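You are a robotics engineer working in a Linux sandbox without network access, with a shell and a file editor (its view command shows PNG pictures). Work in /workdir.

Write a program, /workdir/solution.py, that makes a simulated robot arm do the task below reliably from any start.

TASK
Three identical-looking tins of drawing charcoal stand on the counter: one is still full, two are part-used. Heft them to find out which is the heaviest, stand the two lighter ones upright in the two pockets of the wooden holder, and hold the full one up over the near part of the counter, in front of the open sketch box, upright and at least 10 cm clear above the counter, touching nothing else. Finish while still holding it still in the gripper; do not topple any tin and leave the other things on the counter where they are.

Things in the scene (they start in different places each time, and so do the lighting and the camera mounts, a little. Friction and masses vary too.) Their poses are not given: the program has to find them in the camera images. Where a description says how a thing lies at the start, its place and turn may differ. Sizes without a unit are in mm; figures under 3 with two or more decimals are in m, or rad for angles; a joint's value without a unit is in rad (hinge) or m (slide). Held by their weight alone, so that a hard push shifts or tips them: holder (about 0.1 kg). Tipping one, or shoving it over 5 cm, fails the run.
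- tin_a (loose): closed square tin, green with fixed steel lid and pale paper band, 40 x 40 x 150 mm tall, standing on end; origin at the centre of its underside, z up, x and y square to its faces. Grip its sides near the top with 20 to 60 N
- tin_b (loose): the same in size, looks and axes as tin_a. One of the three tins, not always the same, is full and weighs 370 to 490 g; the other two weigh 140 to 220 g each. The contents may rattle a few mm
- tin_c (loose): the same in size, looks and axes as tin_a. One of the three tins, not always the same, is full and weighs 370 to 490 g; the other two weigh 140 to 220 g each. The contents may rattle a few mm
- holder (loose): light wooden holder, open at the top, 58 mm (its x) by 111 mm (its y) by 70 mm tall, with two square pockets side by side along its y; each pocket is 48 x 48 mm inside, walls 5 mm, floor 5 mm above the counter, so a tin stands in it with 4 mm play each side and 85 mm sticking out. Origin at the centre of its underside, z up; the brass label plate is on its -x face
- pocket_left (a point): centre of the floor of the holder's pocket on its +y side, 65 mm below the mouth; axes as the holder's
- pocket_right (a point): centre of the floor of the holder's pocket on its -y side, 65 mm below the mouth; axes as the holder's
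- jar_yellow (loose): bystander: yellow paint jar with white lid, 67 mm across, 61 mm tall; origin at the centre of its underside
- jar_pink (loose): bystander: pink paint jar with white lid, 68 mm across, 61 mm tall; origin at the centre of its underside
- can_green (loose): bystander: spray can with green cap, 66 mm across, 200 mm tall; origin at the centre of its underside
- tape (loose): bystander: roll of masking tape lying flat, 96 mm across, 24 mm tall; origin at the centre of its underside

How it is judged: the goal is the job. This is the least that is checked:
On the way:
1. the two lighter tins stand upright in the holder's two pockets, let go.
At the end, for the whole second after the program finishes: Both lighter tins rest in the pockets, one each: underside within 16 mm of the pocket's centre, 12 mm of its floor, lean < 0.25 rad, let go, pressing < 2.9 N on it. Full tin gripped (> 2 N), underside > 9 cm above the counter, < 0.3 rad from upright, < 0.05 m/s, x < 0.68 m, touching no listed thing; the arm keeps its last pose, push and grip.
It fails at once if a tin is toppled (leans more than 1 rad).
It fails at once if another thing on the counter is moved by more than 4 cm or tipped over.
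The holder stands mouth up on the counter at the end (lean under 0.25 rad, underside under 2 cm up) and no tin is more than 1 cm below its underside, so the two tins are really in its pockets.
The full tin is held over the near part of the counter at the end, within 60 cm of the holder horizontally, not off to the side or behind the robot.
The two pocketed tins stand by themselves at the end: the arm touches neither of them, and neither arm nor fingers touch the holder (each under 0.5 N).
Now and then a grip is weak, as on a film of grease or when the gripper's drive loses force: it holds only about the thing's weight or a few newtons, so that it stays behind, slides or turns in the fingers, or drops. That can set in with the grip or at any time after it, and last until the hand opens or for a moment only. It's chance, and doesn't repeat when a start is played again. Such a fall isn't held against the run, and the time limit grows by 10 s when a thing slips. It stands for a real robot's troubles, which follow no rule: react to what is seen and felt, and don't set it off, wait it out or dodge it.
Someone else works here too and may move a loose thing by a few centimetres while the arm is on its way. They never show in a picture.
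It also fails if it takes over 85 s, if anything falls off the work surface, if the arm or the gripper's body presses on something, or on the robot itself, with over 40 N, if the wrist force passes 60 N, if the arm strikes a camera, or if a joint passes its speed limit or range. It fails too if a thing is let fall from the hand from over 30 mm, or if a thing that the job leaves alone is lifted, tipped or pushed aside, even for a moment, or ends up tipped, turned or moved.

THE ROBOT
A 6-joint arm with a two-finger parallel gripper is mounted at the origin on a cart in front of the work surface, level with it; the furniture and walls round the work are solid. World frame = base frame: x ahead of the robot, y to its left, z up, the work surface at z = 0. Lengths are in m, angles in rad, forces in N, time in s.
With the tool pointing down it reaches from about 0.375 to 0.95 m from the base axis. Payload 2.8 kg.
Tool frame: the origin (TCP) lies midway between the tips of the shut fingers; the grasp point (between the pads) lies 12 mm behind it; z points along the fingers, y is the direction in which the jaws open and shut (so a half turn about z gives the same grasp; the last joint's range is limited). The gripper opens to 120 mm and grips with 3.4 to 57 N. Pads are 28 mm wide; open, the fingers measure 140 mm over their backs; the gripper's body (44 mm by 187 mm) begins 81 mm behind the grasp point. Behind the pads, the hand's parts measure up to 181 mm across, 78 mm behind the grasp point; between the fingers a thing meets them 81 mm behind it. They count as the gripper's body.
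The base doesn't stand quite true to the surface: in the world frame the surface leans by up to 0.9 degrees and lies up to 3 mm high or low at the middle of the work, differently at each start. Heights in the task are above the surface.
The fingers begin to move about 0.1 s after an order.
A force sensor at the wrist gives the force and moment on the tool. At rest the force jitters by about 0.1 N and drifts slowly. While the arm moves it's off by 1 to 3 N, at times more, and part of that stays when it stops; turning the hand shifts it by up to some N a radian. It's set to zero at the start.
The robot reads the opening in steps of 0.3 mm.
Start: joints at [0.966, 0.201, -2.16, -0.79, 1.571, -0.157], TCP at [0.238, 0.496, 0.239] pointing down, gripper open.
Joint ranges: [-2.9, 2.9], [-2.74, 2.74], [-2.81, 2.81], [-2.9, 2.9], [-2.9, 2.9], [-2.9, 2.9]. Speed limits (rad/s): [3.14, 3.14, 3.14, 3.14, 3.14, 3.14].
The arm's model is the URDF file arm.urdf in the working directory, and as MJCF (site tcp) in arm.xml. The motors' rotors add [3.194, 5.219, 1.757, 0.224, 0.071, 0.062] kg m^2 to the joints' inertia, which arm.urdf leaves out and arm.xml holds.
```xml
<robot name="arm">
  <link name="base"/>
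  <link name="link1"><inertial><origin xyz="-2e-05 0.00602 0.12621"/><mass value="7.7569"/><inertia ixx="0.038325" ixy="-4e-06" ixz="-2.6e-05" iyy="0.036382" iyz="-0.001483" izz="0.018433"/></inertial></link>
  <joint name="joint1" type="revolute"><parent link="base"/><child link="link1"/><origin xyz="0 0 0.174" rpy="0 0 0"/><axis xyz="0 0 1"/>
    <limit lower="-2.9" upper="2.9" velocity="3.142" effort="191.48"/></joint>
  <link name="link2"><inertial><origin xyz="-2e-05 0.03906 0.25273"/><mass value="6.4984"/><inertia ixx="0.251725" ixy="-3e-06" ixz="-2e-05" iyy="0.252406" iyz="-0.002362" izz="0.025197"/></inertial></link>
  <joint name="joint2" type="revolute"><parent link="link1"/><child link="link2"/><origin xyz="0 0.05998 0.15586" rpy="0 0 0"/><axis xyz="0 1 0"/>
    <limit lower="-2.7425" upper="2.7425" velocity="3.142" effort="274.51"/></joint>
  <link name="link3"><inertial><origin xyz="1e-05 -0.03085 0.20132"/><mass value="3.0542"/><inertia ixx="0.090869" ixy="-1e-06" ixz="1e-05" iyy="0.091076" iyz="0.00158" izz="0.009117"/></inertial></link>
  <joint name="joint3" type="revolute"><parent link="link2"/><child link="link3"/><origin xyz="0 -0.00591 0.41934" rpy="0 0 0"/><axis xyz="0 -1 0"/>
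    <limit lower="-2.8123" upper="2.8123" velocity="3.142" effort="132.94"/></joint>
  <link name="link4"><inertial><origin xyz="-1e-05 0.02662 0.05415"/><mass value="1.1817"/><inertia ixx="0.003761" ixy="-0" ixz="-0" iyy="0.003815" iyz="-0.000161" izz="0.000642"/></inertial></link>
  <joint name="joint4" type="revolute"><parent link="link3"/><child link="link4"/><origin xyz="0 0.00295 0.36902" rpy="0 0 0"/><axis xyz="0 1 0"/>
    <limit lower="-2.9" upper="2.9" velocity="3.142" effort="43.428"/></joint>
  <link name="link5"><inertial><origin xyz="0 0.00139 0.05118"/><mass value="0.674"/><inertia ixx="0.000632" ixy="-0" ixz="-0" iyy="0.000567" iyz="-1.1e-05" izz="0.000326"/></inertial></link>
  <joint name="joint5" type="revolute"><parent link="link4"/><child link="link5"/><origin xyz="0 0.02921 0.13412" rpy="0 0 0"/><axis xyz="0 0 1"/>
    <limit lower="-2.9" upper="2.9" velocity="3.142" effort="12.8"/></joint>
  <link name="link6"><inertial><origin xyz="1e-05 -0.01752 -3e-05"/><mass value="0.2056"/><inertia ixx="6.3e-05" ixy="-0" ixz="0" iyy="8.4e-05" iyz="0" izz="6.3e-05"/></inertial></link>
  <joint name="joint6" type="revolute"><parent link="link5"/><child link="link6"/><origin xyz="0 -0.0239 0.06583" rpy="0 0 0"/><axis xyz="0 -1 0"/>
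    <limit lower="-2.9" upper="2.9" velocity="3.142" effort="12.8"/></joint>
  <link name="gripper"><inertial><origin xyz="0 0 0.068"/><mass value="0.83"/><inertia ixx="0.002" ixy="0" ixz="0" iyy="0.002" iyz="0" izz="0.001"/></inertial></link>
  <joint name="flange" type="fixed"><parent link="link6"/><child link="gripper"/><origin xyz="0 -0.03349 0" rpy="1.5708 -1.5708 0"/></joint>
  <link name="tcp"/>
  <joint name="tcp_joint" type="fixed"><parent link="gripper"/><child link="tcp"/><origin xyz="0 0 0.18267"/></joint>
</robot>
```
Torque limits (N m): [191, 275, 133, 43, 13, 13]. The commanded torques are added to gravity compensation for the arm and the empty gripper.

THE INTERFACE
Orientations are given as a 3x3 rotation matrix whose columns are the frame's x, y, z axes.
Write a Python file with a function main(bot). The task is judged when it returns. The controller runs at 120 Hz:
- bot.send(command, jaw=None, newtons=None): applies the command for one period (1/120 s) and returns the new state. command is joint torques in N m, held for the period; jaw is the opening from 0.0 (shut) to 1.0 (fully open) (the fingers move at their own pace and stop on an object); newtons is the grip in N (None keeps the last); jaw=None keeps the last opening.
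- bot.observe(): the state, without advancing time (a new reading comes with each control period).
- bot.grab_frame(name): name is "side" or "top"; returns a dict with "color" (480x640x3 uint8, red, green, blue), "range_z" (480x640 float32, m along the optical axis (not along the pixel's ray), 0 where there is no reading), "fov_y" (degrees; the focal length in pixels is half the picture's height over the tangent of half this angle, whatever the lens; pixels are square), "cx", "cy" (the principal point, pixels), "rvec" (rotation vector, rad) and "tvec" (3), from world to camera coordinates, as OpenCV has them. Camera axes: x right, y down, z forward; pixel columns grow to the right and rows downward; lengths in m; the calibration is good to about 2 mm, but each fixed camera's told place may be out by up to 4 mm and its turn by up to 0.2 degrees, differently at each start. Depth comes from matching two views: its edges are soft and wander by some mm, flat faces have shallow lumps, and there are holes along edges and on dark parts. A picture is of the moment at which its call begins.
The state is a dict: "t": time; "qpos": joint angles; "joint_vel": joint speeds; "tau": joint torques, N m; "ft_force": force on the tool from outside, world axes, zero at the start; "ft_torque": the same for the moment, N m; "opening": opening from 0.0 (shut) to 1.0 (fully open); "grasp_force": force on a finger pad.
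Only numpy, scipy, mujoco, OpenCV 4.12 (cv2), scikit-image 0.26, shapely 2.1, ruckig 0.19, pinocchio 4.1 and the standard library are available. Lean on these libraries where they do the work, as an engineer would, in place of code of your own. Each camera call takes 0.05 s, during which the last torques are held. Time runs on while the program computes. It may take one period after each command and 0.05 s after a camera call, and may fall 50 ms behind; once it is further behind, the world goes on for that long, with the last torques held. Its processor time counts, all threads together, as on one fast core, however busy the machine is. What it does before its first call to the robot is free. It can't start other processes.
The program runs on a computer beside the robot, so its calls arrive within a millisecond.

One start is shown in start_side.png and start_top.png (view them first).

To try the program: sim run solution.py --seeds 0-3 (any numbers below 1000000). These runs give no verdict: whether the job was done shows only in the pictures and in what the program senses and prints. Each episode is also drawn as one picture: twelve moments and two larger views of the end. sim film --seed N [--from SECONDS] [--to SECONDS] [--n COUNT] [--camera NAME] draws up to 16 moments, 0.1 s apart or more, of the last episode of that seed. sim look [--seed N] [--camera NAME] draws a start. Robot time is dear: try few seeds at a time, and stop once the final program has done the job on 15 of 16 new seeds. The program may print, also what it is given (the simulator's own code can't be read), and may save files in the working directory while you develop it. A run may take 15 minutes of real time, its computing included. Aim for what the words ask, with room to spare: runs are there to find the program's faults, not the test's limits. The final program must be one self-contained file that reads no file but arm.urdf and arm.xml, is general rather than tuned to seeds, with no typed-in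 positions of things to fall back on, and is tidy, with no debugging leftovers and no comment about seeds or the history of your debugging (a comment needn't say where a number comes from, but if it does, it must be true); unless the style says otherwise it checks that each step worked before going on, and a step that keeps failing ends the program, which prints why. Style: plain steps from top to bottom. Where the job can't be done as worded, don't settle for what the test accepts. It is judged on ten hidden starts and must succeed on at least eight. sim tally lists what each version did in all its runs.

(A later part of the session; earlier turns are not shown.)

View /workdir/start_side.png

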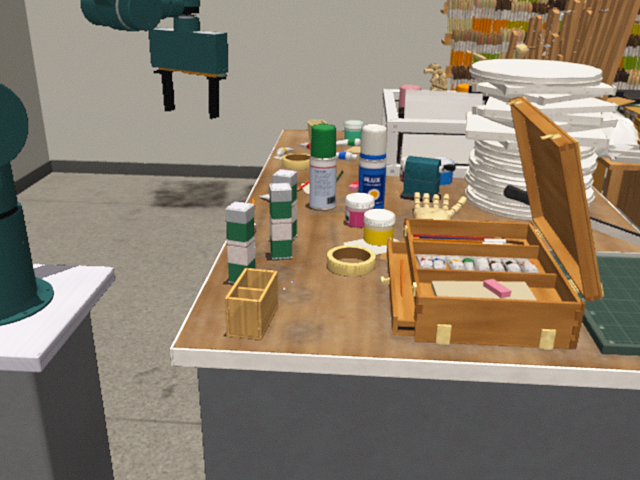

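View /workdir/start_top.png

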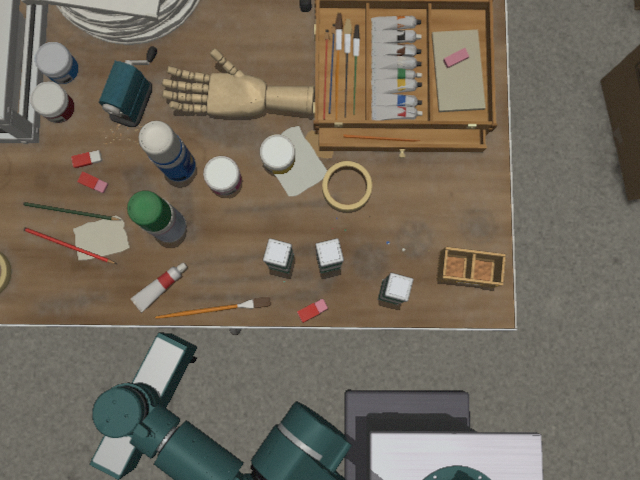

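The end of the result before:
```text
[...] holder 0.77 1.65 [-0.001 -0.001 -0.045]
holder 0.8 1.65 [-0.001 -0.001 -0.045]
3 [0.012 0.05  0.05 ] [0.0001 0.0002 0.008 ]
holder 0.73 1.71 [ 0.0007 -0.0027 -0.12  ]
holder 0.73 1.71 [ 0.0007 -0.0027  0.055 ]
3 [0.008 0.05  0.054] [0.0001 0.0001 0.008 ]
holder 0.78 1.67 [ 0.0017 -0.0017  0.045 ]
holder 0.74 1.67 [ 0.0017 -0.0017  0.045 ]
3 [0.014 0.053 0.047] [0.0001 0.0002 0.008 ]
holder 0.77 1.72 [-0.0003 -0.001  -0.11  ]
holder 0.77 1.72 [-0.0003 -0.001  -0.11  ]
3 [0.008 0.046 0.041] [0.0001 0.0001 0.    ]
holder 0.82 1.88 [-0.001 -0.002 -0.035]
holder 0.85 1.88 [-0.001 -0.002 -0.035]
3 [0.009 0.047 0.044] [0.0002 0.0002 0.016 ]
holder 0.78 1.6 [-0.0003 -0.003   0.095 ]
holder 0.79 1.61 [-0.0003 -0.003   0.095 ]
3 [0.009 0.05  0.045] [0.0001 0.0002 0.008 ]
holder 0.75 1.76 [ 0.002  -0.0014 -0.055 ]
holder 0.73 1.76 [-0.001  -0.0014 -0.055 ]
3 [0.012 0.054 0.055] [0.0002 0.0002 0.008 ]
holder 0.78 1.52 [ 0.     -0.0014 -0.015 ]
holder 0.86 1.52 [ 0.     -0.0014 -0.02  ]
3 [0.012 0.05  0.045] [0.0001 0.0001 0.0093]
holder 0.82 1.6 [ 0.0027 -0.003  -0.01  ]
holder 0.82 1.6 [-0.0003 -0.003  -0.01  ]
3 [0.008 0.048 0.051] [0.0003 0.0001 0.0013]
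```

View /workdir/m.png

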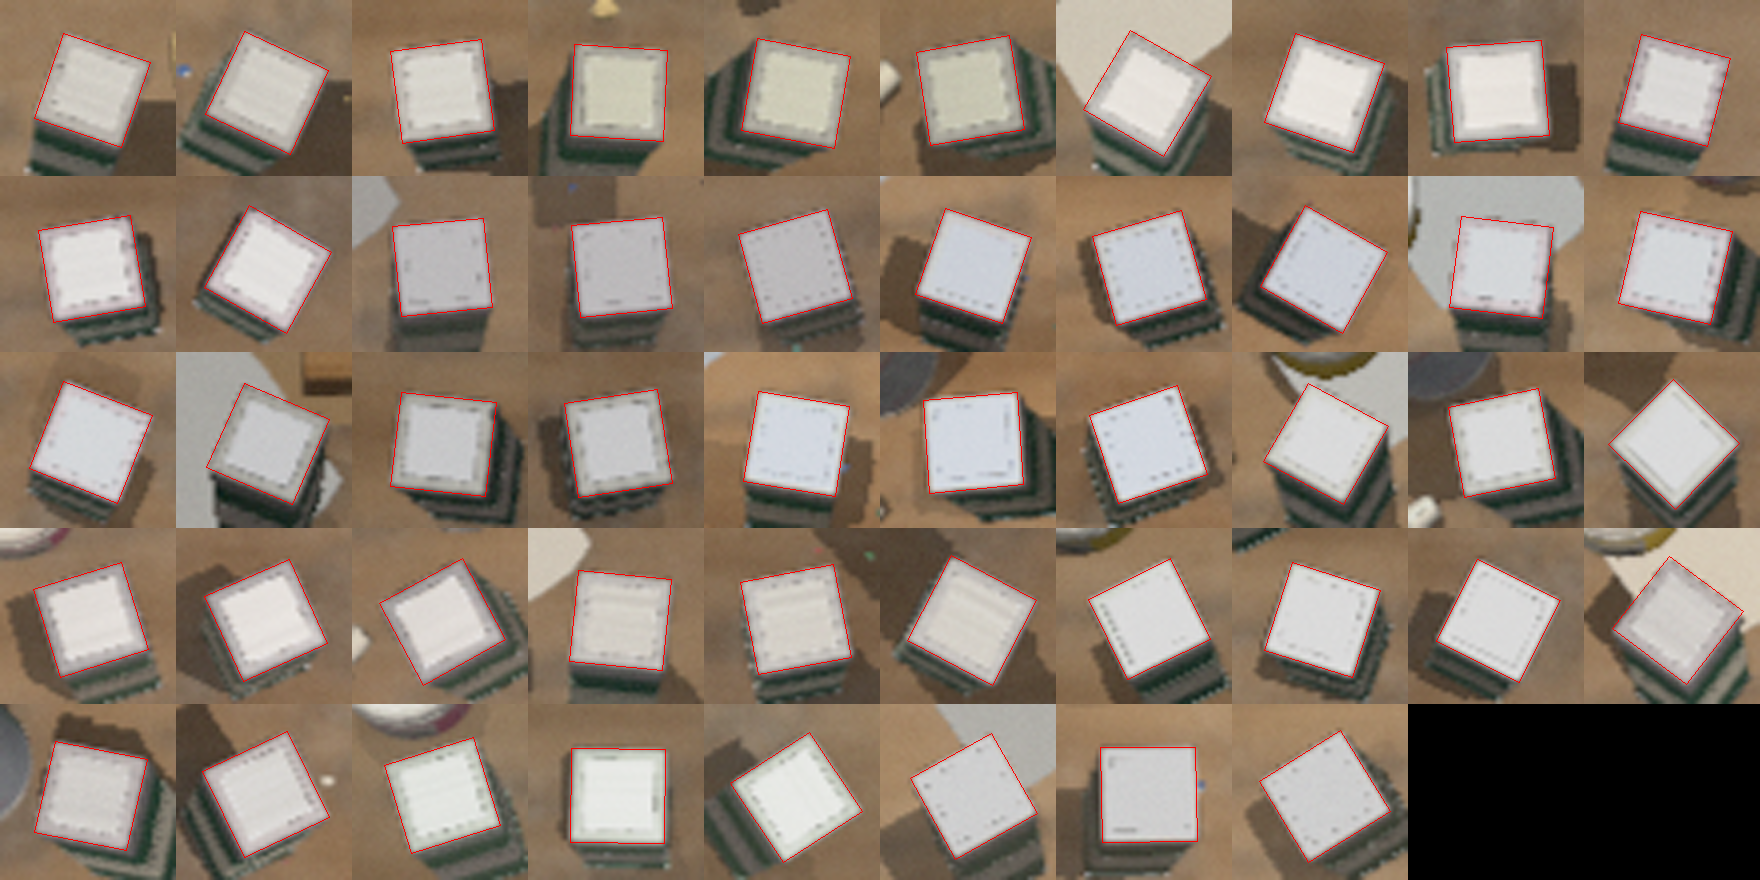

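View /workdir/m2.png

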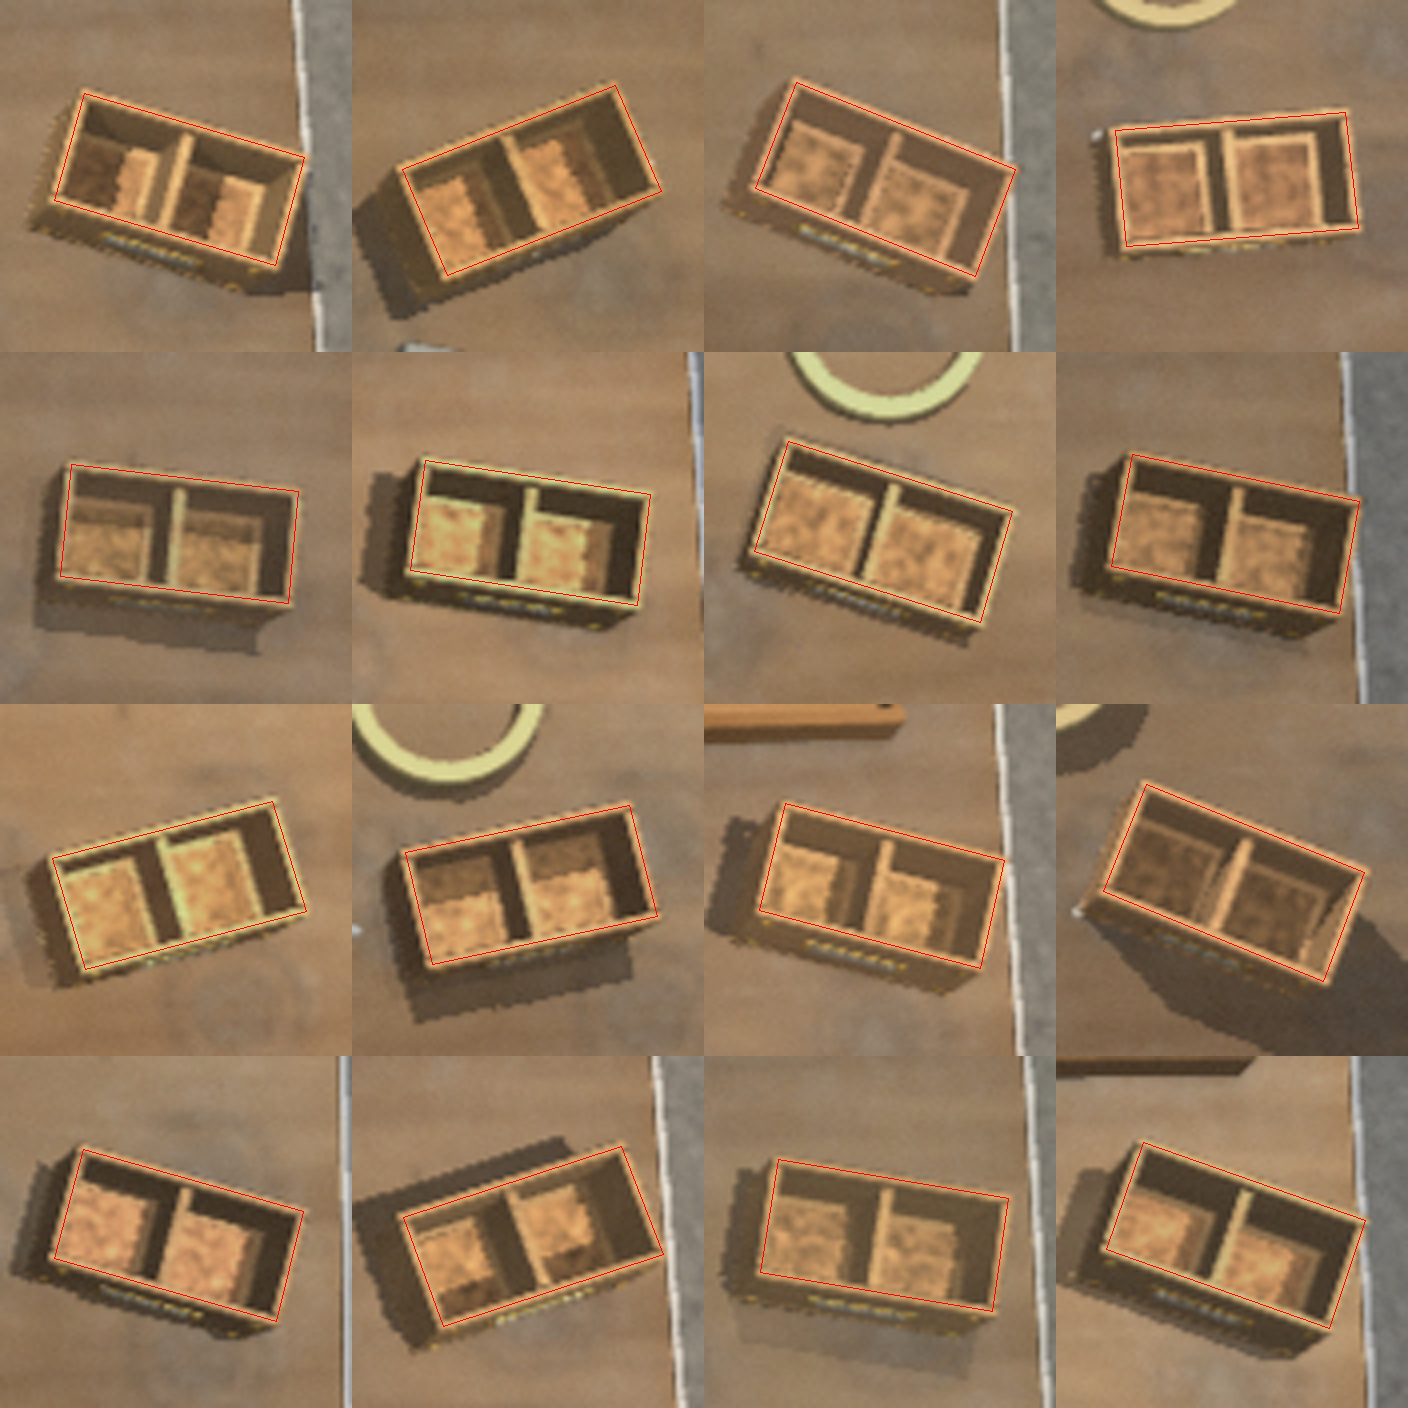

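```bash
cd /workdir; cat > p2.py <<'E'
# ---------------------------------------------------------------- moving

class Arm:
    """Computed-torque control of the downward-pointing hand. A hand pose is (x, y, z, yaw):
    the TCP in the counter frame and the direction in which the jaws open."""

    STIFFNESS = np.array([900, 900, 900, 1400, 2000, 2000])  # per unit inertia
    INTEGRAL_RATE = 6.0

    def __init__(self, bot, model):
        self.bot, self.model, self.data = bot, model, mujoco.MjData(model)
        self.rot, self.origin = np.eye(3), np.zeros(3)
        self.state = bot.observe()
        self.q = self.state["qpos"].copy()
        self.dq, self.integral = np.zeros(6), np.zeros(6)
        self.torques, self.forces = deque(maxlen=8), deque(maxlen=60)
        self.jaw = self.newtons = None
        self.pose = None

    def use_frame(self, rot, origin):
        self.rot, self.origin = rot, origin
        self.pose = self.pose_at(self.q)

    def kinematics(self, q):
        self.data.qpos[:] = q
        mujoco.mj_kinematics(self.model, self.data)
        mujoco.mj_comPos(self.model, self.data)
        jac = np.zeros((6, 6))
        mujoco.mj_jacSite(self.model, self.data, jac[:3], jac[3:], 0)
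        return self.data.site_xpos[0].copy(), self.data.site_xmat[0].reshape(3, 3).copy(), jac

    def pose_at(self, q):
        point, axes, _ = self.kinematics(q)
        jaws = self.rot.T @ axes[:, 1]
        return np.r_[self.rot.T @ (point - self.origin), np.arctan2(jaws[1], jaws[0])]

    def joints_for(self, pose, q, iterations=2):
        c, s = np.cos(pose[3]), np.sin(pose[3])
        goal_axes = self.rot @ np.array([[-s, c, 0], [c, s, 0], [0, 0, -1]])
        goal_point = self.rot @ pose[:3] + self.origin
        for _ in range(iterations):
            point, axes, jac = self.kinematics(q)
            error = np.r_[goal_point - point, cv2.Rodrigues(goal_axes @ axes.T)[0].ravel()]
            q = q + np.linalg.solve(jac.T @ jac + 1e-6 * np.eye(6), jac.T @ error)
        return q

    def step(self, q):
        """Track the joint position q for one control period."""
        dq = (q - self.q) / DT
        ddq = np.clip((dq - self.dq) / DT, -25, 25)
        error = self.q - self.state["qpos"]
        self.data.qpos[:], self.data.qvel[:] = self.state["qpos"], dq
        self.data.qacc[:] = (ddq + self.STIFFNESS * (error + self.integral)
                             + 1.5 * np.sqrt(self.STIFFNESS) * ((dq + self.dq) / 2 - self.state["joint_vel"]))
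        mujoco.mj_inverse(self.model, self.data)
        self.integral = np.clip(self.integral + self.INTEGRAL_RATE * DT * error, -0.03, 0.03)
        self.q, self.dq = q, dq
        self.send(self.data.qfrc_inverse.copy())

    def send(self, torque):
        self.torques.append(torque)
        self.state = self.bot.send(torque, self.jaw, self.newtons)
        self.forces.append(self.state["ft_force"])
        if DEBUG: LOG.append(np.r_[self.state['t'],self.pose if self.pose is not None else np.zeros(4),self.pose_at(self.state['qpos']),self.state['ft_force'],self.state['ft_torque'],self.state['opening'],self.state['grasp_force'],self.q-self.state['qpos'],torque,self.state['tau']])

    def wait(self, seconds):
        for _ in range(round(seconds / DT)):
            self.step(self.q)

    def force(self, samples=4):
        return np.mean(list(self.forces)[-samples:], axis=0)

    def move(self, goal, speed=0.5, accel=1.5, stop=None):
        start, span = self.pose, np.asarray(goal) - self.pose
        length = max(np.linalg.norm(span[:3]), 0.25 * abs(span[3]))
        steps = int(max(0.2, 1.875 * length / speed, np.sqrt(5.8 * length / accel)) / DT)
        for s in np.arange(1, steps + 1) / steps:
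            self.pose = start + span * s ** 3 * (10 - 15 * s + 6 * s * s)
            self.step(self.joints_for(self.pose, self.q))
            if stop and stop():
                return False
        return True


E
cat > e1.py <<'E'
DEBUG=1;LOG=[]
def main(bot):
    import time,pickle
    model=mujoco.MjModel.from_xml_path('arm.xml');model.opt.gravity[:]=0
    arm=Arm(bot,model)
    arm.wait(.1)
    fr=bot.grab_frame('top');R,o=find_counter(View(fr));v=View(fr,R,o);P=v.cloud();tins=find_tins(v,P)
    arm.state=bot.observe();arm.use_frame(R,o);print(arm.pose,tins,arm.state['t']);home=arm.pose.copy()
    frames=[]
    def snap(tag):
        arm.wait(.1);arm.send(np.mean(arm.torques,0));frames.append((tag,arm.pose.copy(),bot.grab_frame('side'),bot.grab_frame('top')));arm.state=bot.observe()
    snap('start')
    arm.move(arm.pose+[0,0,.01,0])
    for i,t in enumerate(sorted(tins,key=lambda t:-t[1])):
        yaw=home[3]+wrap(t[2]-home[3]+(np.pi/2),np.pi/2)
        arm.jaw=.7
        arm.move([*t[:2],.23,yaw]);snap('hover');arm.move([*t[:2],.118,yaw],.3);arm.wait(.5)
        arm.jaw=0;arm.newtons=45;arm.wait(1.2);snap('grip')
        arm.move([*t[:2],.138,yaw],.05);arm.wait(.8);snap('up')
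        if i==2:
            arm.move([*t[:2],.29,yaw],.3);snap('high');arm.move([.55,0,.29,yaw],.3);snap('far');arm.move([*t[:2],.29,yaw],.3);arm.move([*t[:2],.138,yaw],.3);arm.wait(.5)
        arm.move([*t[:2],.118,yaw],.05);arm.wait(.5);arm.jaw=.7;arm.wait(1.)
        arm.move([*t[:2],.23,yaw],.3)
    arm.move(home);snap('end')
    v=View(frames[-1][3],R,o);print(np.array(sorted(find_tins(v,v.cloud()),key=lambda t:-t[1]))-np.array(sorted(tins,key=lambda t:-t[1])))
    pickle.dump((np.array(LOG),frames,R,o),open('data/e_%d.pkl'%(tins[0][0]*1e4),'wb'))
E
cat p0.py p1.py p2.py e1.py > exp.py; sim run exp.py --seeds 0,3
cat > pl.py <<'E'
import numpy as np,cv2
def plot(t,rows,fn,W=1800,H=170):
    ims=[]
    for name,Y,lim in rows:
        Y=np.asarray(Y).reshape(len(t),-1);im=np.full((H,W,3),255,'u1');lo,hi=lim if lim else (Y.min(),Y.max())
        X=lambda x:(x-t[0])/(t[-1]-t[0])*(W-60)+55
        for s in range(int(t[0])+1,int(t[-1])+1):
            cv2.line(im,(int(X(s)),0),(int(X(s)),H),(230,)*3);cv2.putText(im,str(s),(int(X(s)),H-3),0,.35,(0,0,0))
        for g in np.linspace(lo,hi,5):
            y=int((hi-g)/(hi-lo)*(H-20)+8);cv2.line(im,(55,y),(W,y),(210,)*3);cv2.putText(im,'%.3g'%g,(0,y+4),0,.4,(0,0,0))
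        for k in range(Y.shape[1]):
            cv2.polylines(im,[np.c_[X(t),(hi-Y[:,k])/(hi-lo)*(H-20)+8].astype(np.int32)],False,[(0,0,255),(0,150,0),(255,0,0),(0,150,200),(200,0,200),(0,0,0)][k])
        cv2.putText(im,name,(60,18),0,.5,(0,0,0));ims.append(im)
    cv2.imwrite(fn,np.vstack(ims))
def std(L,fn):
    plot(L[:,0],[('z',L[:,7],None),('err mm',(L[:,5:8]-L[:,1:4])*1e3,(-2,2)),('Fxy',L[:,9:11],(-8,8)),('Fz',L[:,11],(-8,8)),('T',L[:,12:15],(-.5,.5)),('open',L[:,15]*120,(30,90)),('grip',L[:,16],(0,60)),('qerr mrad',L[:,17:23]*1e3,(-6,6))],fn)
E
python3 -c "
import pl,pickle,glob
for i,f in enumerate(sorted(glob.glob('data/e_*'))): pl.std(pickle.load(open(f,'rb'))[0],'l%d.png'%i)"
```

View /workdir/l0.png

View /workdir/l1.png

```text
seed 0: ran (34.2 s, 0.07 s of it while the program computed)
  peaks (forces smoothed over 0.04 s; joint_speed as a share of its limit): {'wrist_N': 6.82, 'joint_speed': 0.66}
  printed:
    [ 0.23613961  0.49415225  0.22677605 -0.4477781 ] [array([ 0.57974492,  0.289158  , -0.51684848]), array([ 0.49174955,  0.34577034, -0.31927273]), array([0.42367936, 0.17825488, 0.07345455])] 0.15
    [[ 0.00067169 -0.00114909 -0.016     ]
     [ 0.00053114 -0.00051682 -0.02290909]
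     [ 0.000428   -0.00040928  0.        ]]
seed 3: ran (33.93 s, 0.1 s of it while the program computed)
  peaks (forces smoothed over 0.04 s; joint_speed as a share of its limit): {'wrist_N': 53.87, 'joint_speed': 0.67}; upsets: ['holder was moved 25 mm at 9.6 s']
  printed:
    [ 0.23930588  0.49221532  0.23652358 -0.44795893] [array([ 0.56359694,  0.16706483, -0.27793939]), array([0.47796083, 0.33685626, 0.1550303 ]), array([ 0.43079552,  0.18123585, -0.52242424])] 0.15
    [[ 9.20250139e-04  9.20710669e-04  8.00000000e-03]
     [ 1.85577366e-04 -8.49913836e-04  5.57575758e-03]
     [-1.06107001e-04 -6.67672714e-05  9.33333333e-03]]
seed 0 drawn, picture: /workdir/pics/film_18_0.png
seed 3 drawn, picture: /workdir/pics/film_18_3.png
2 run
```

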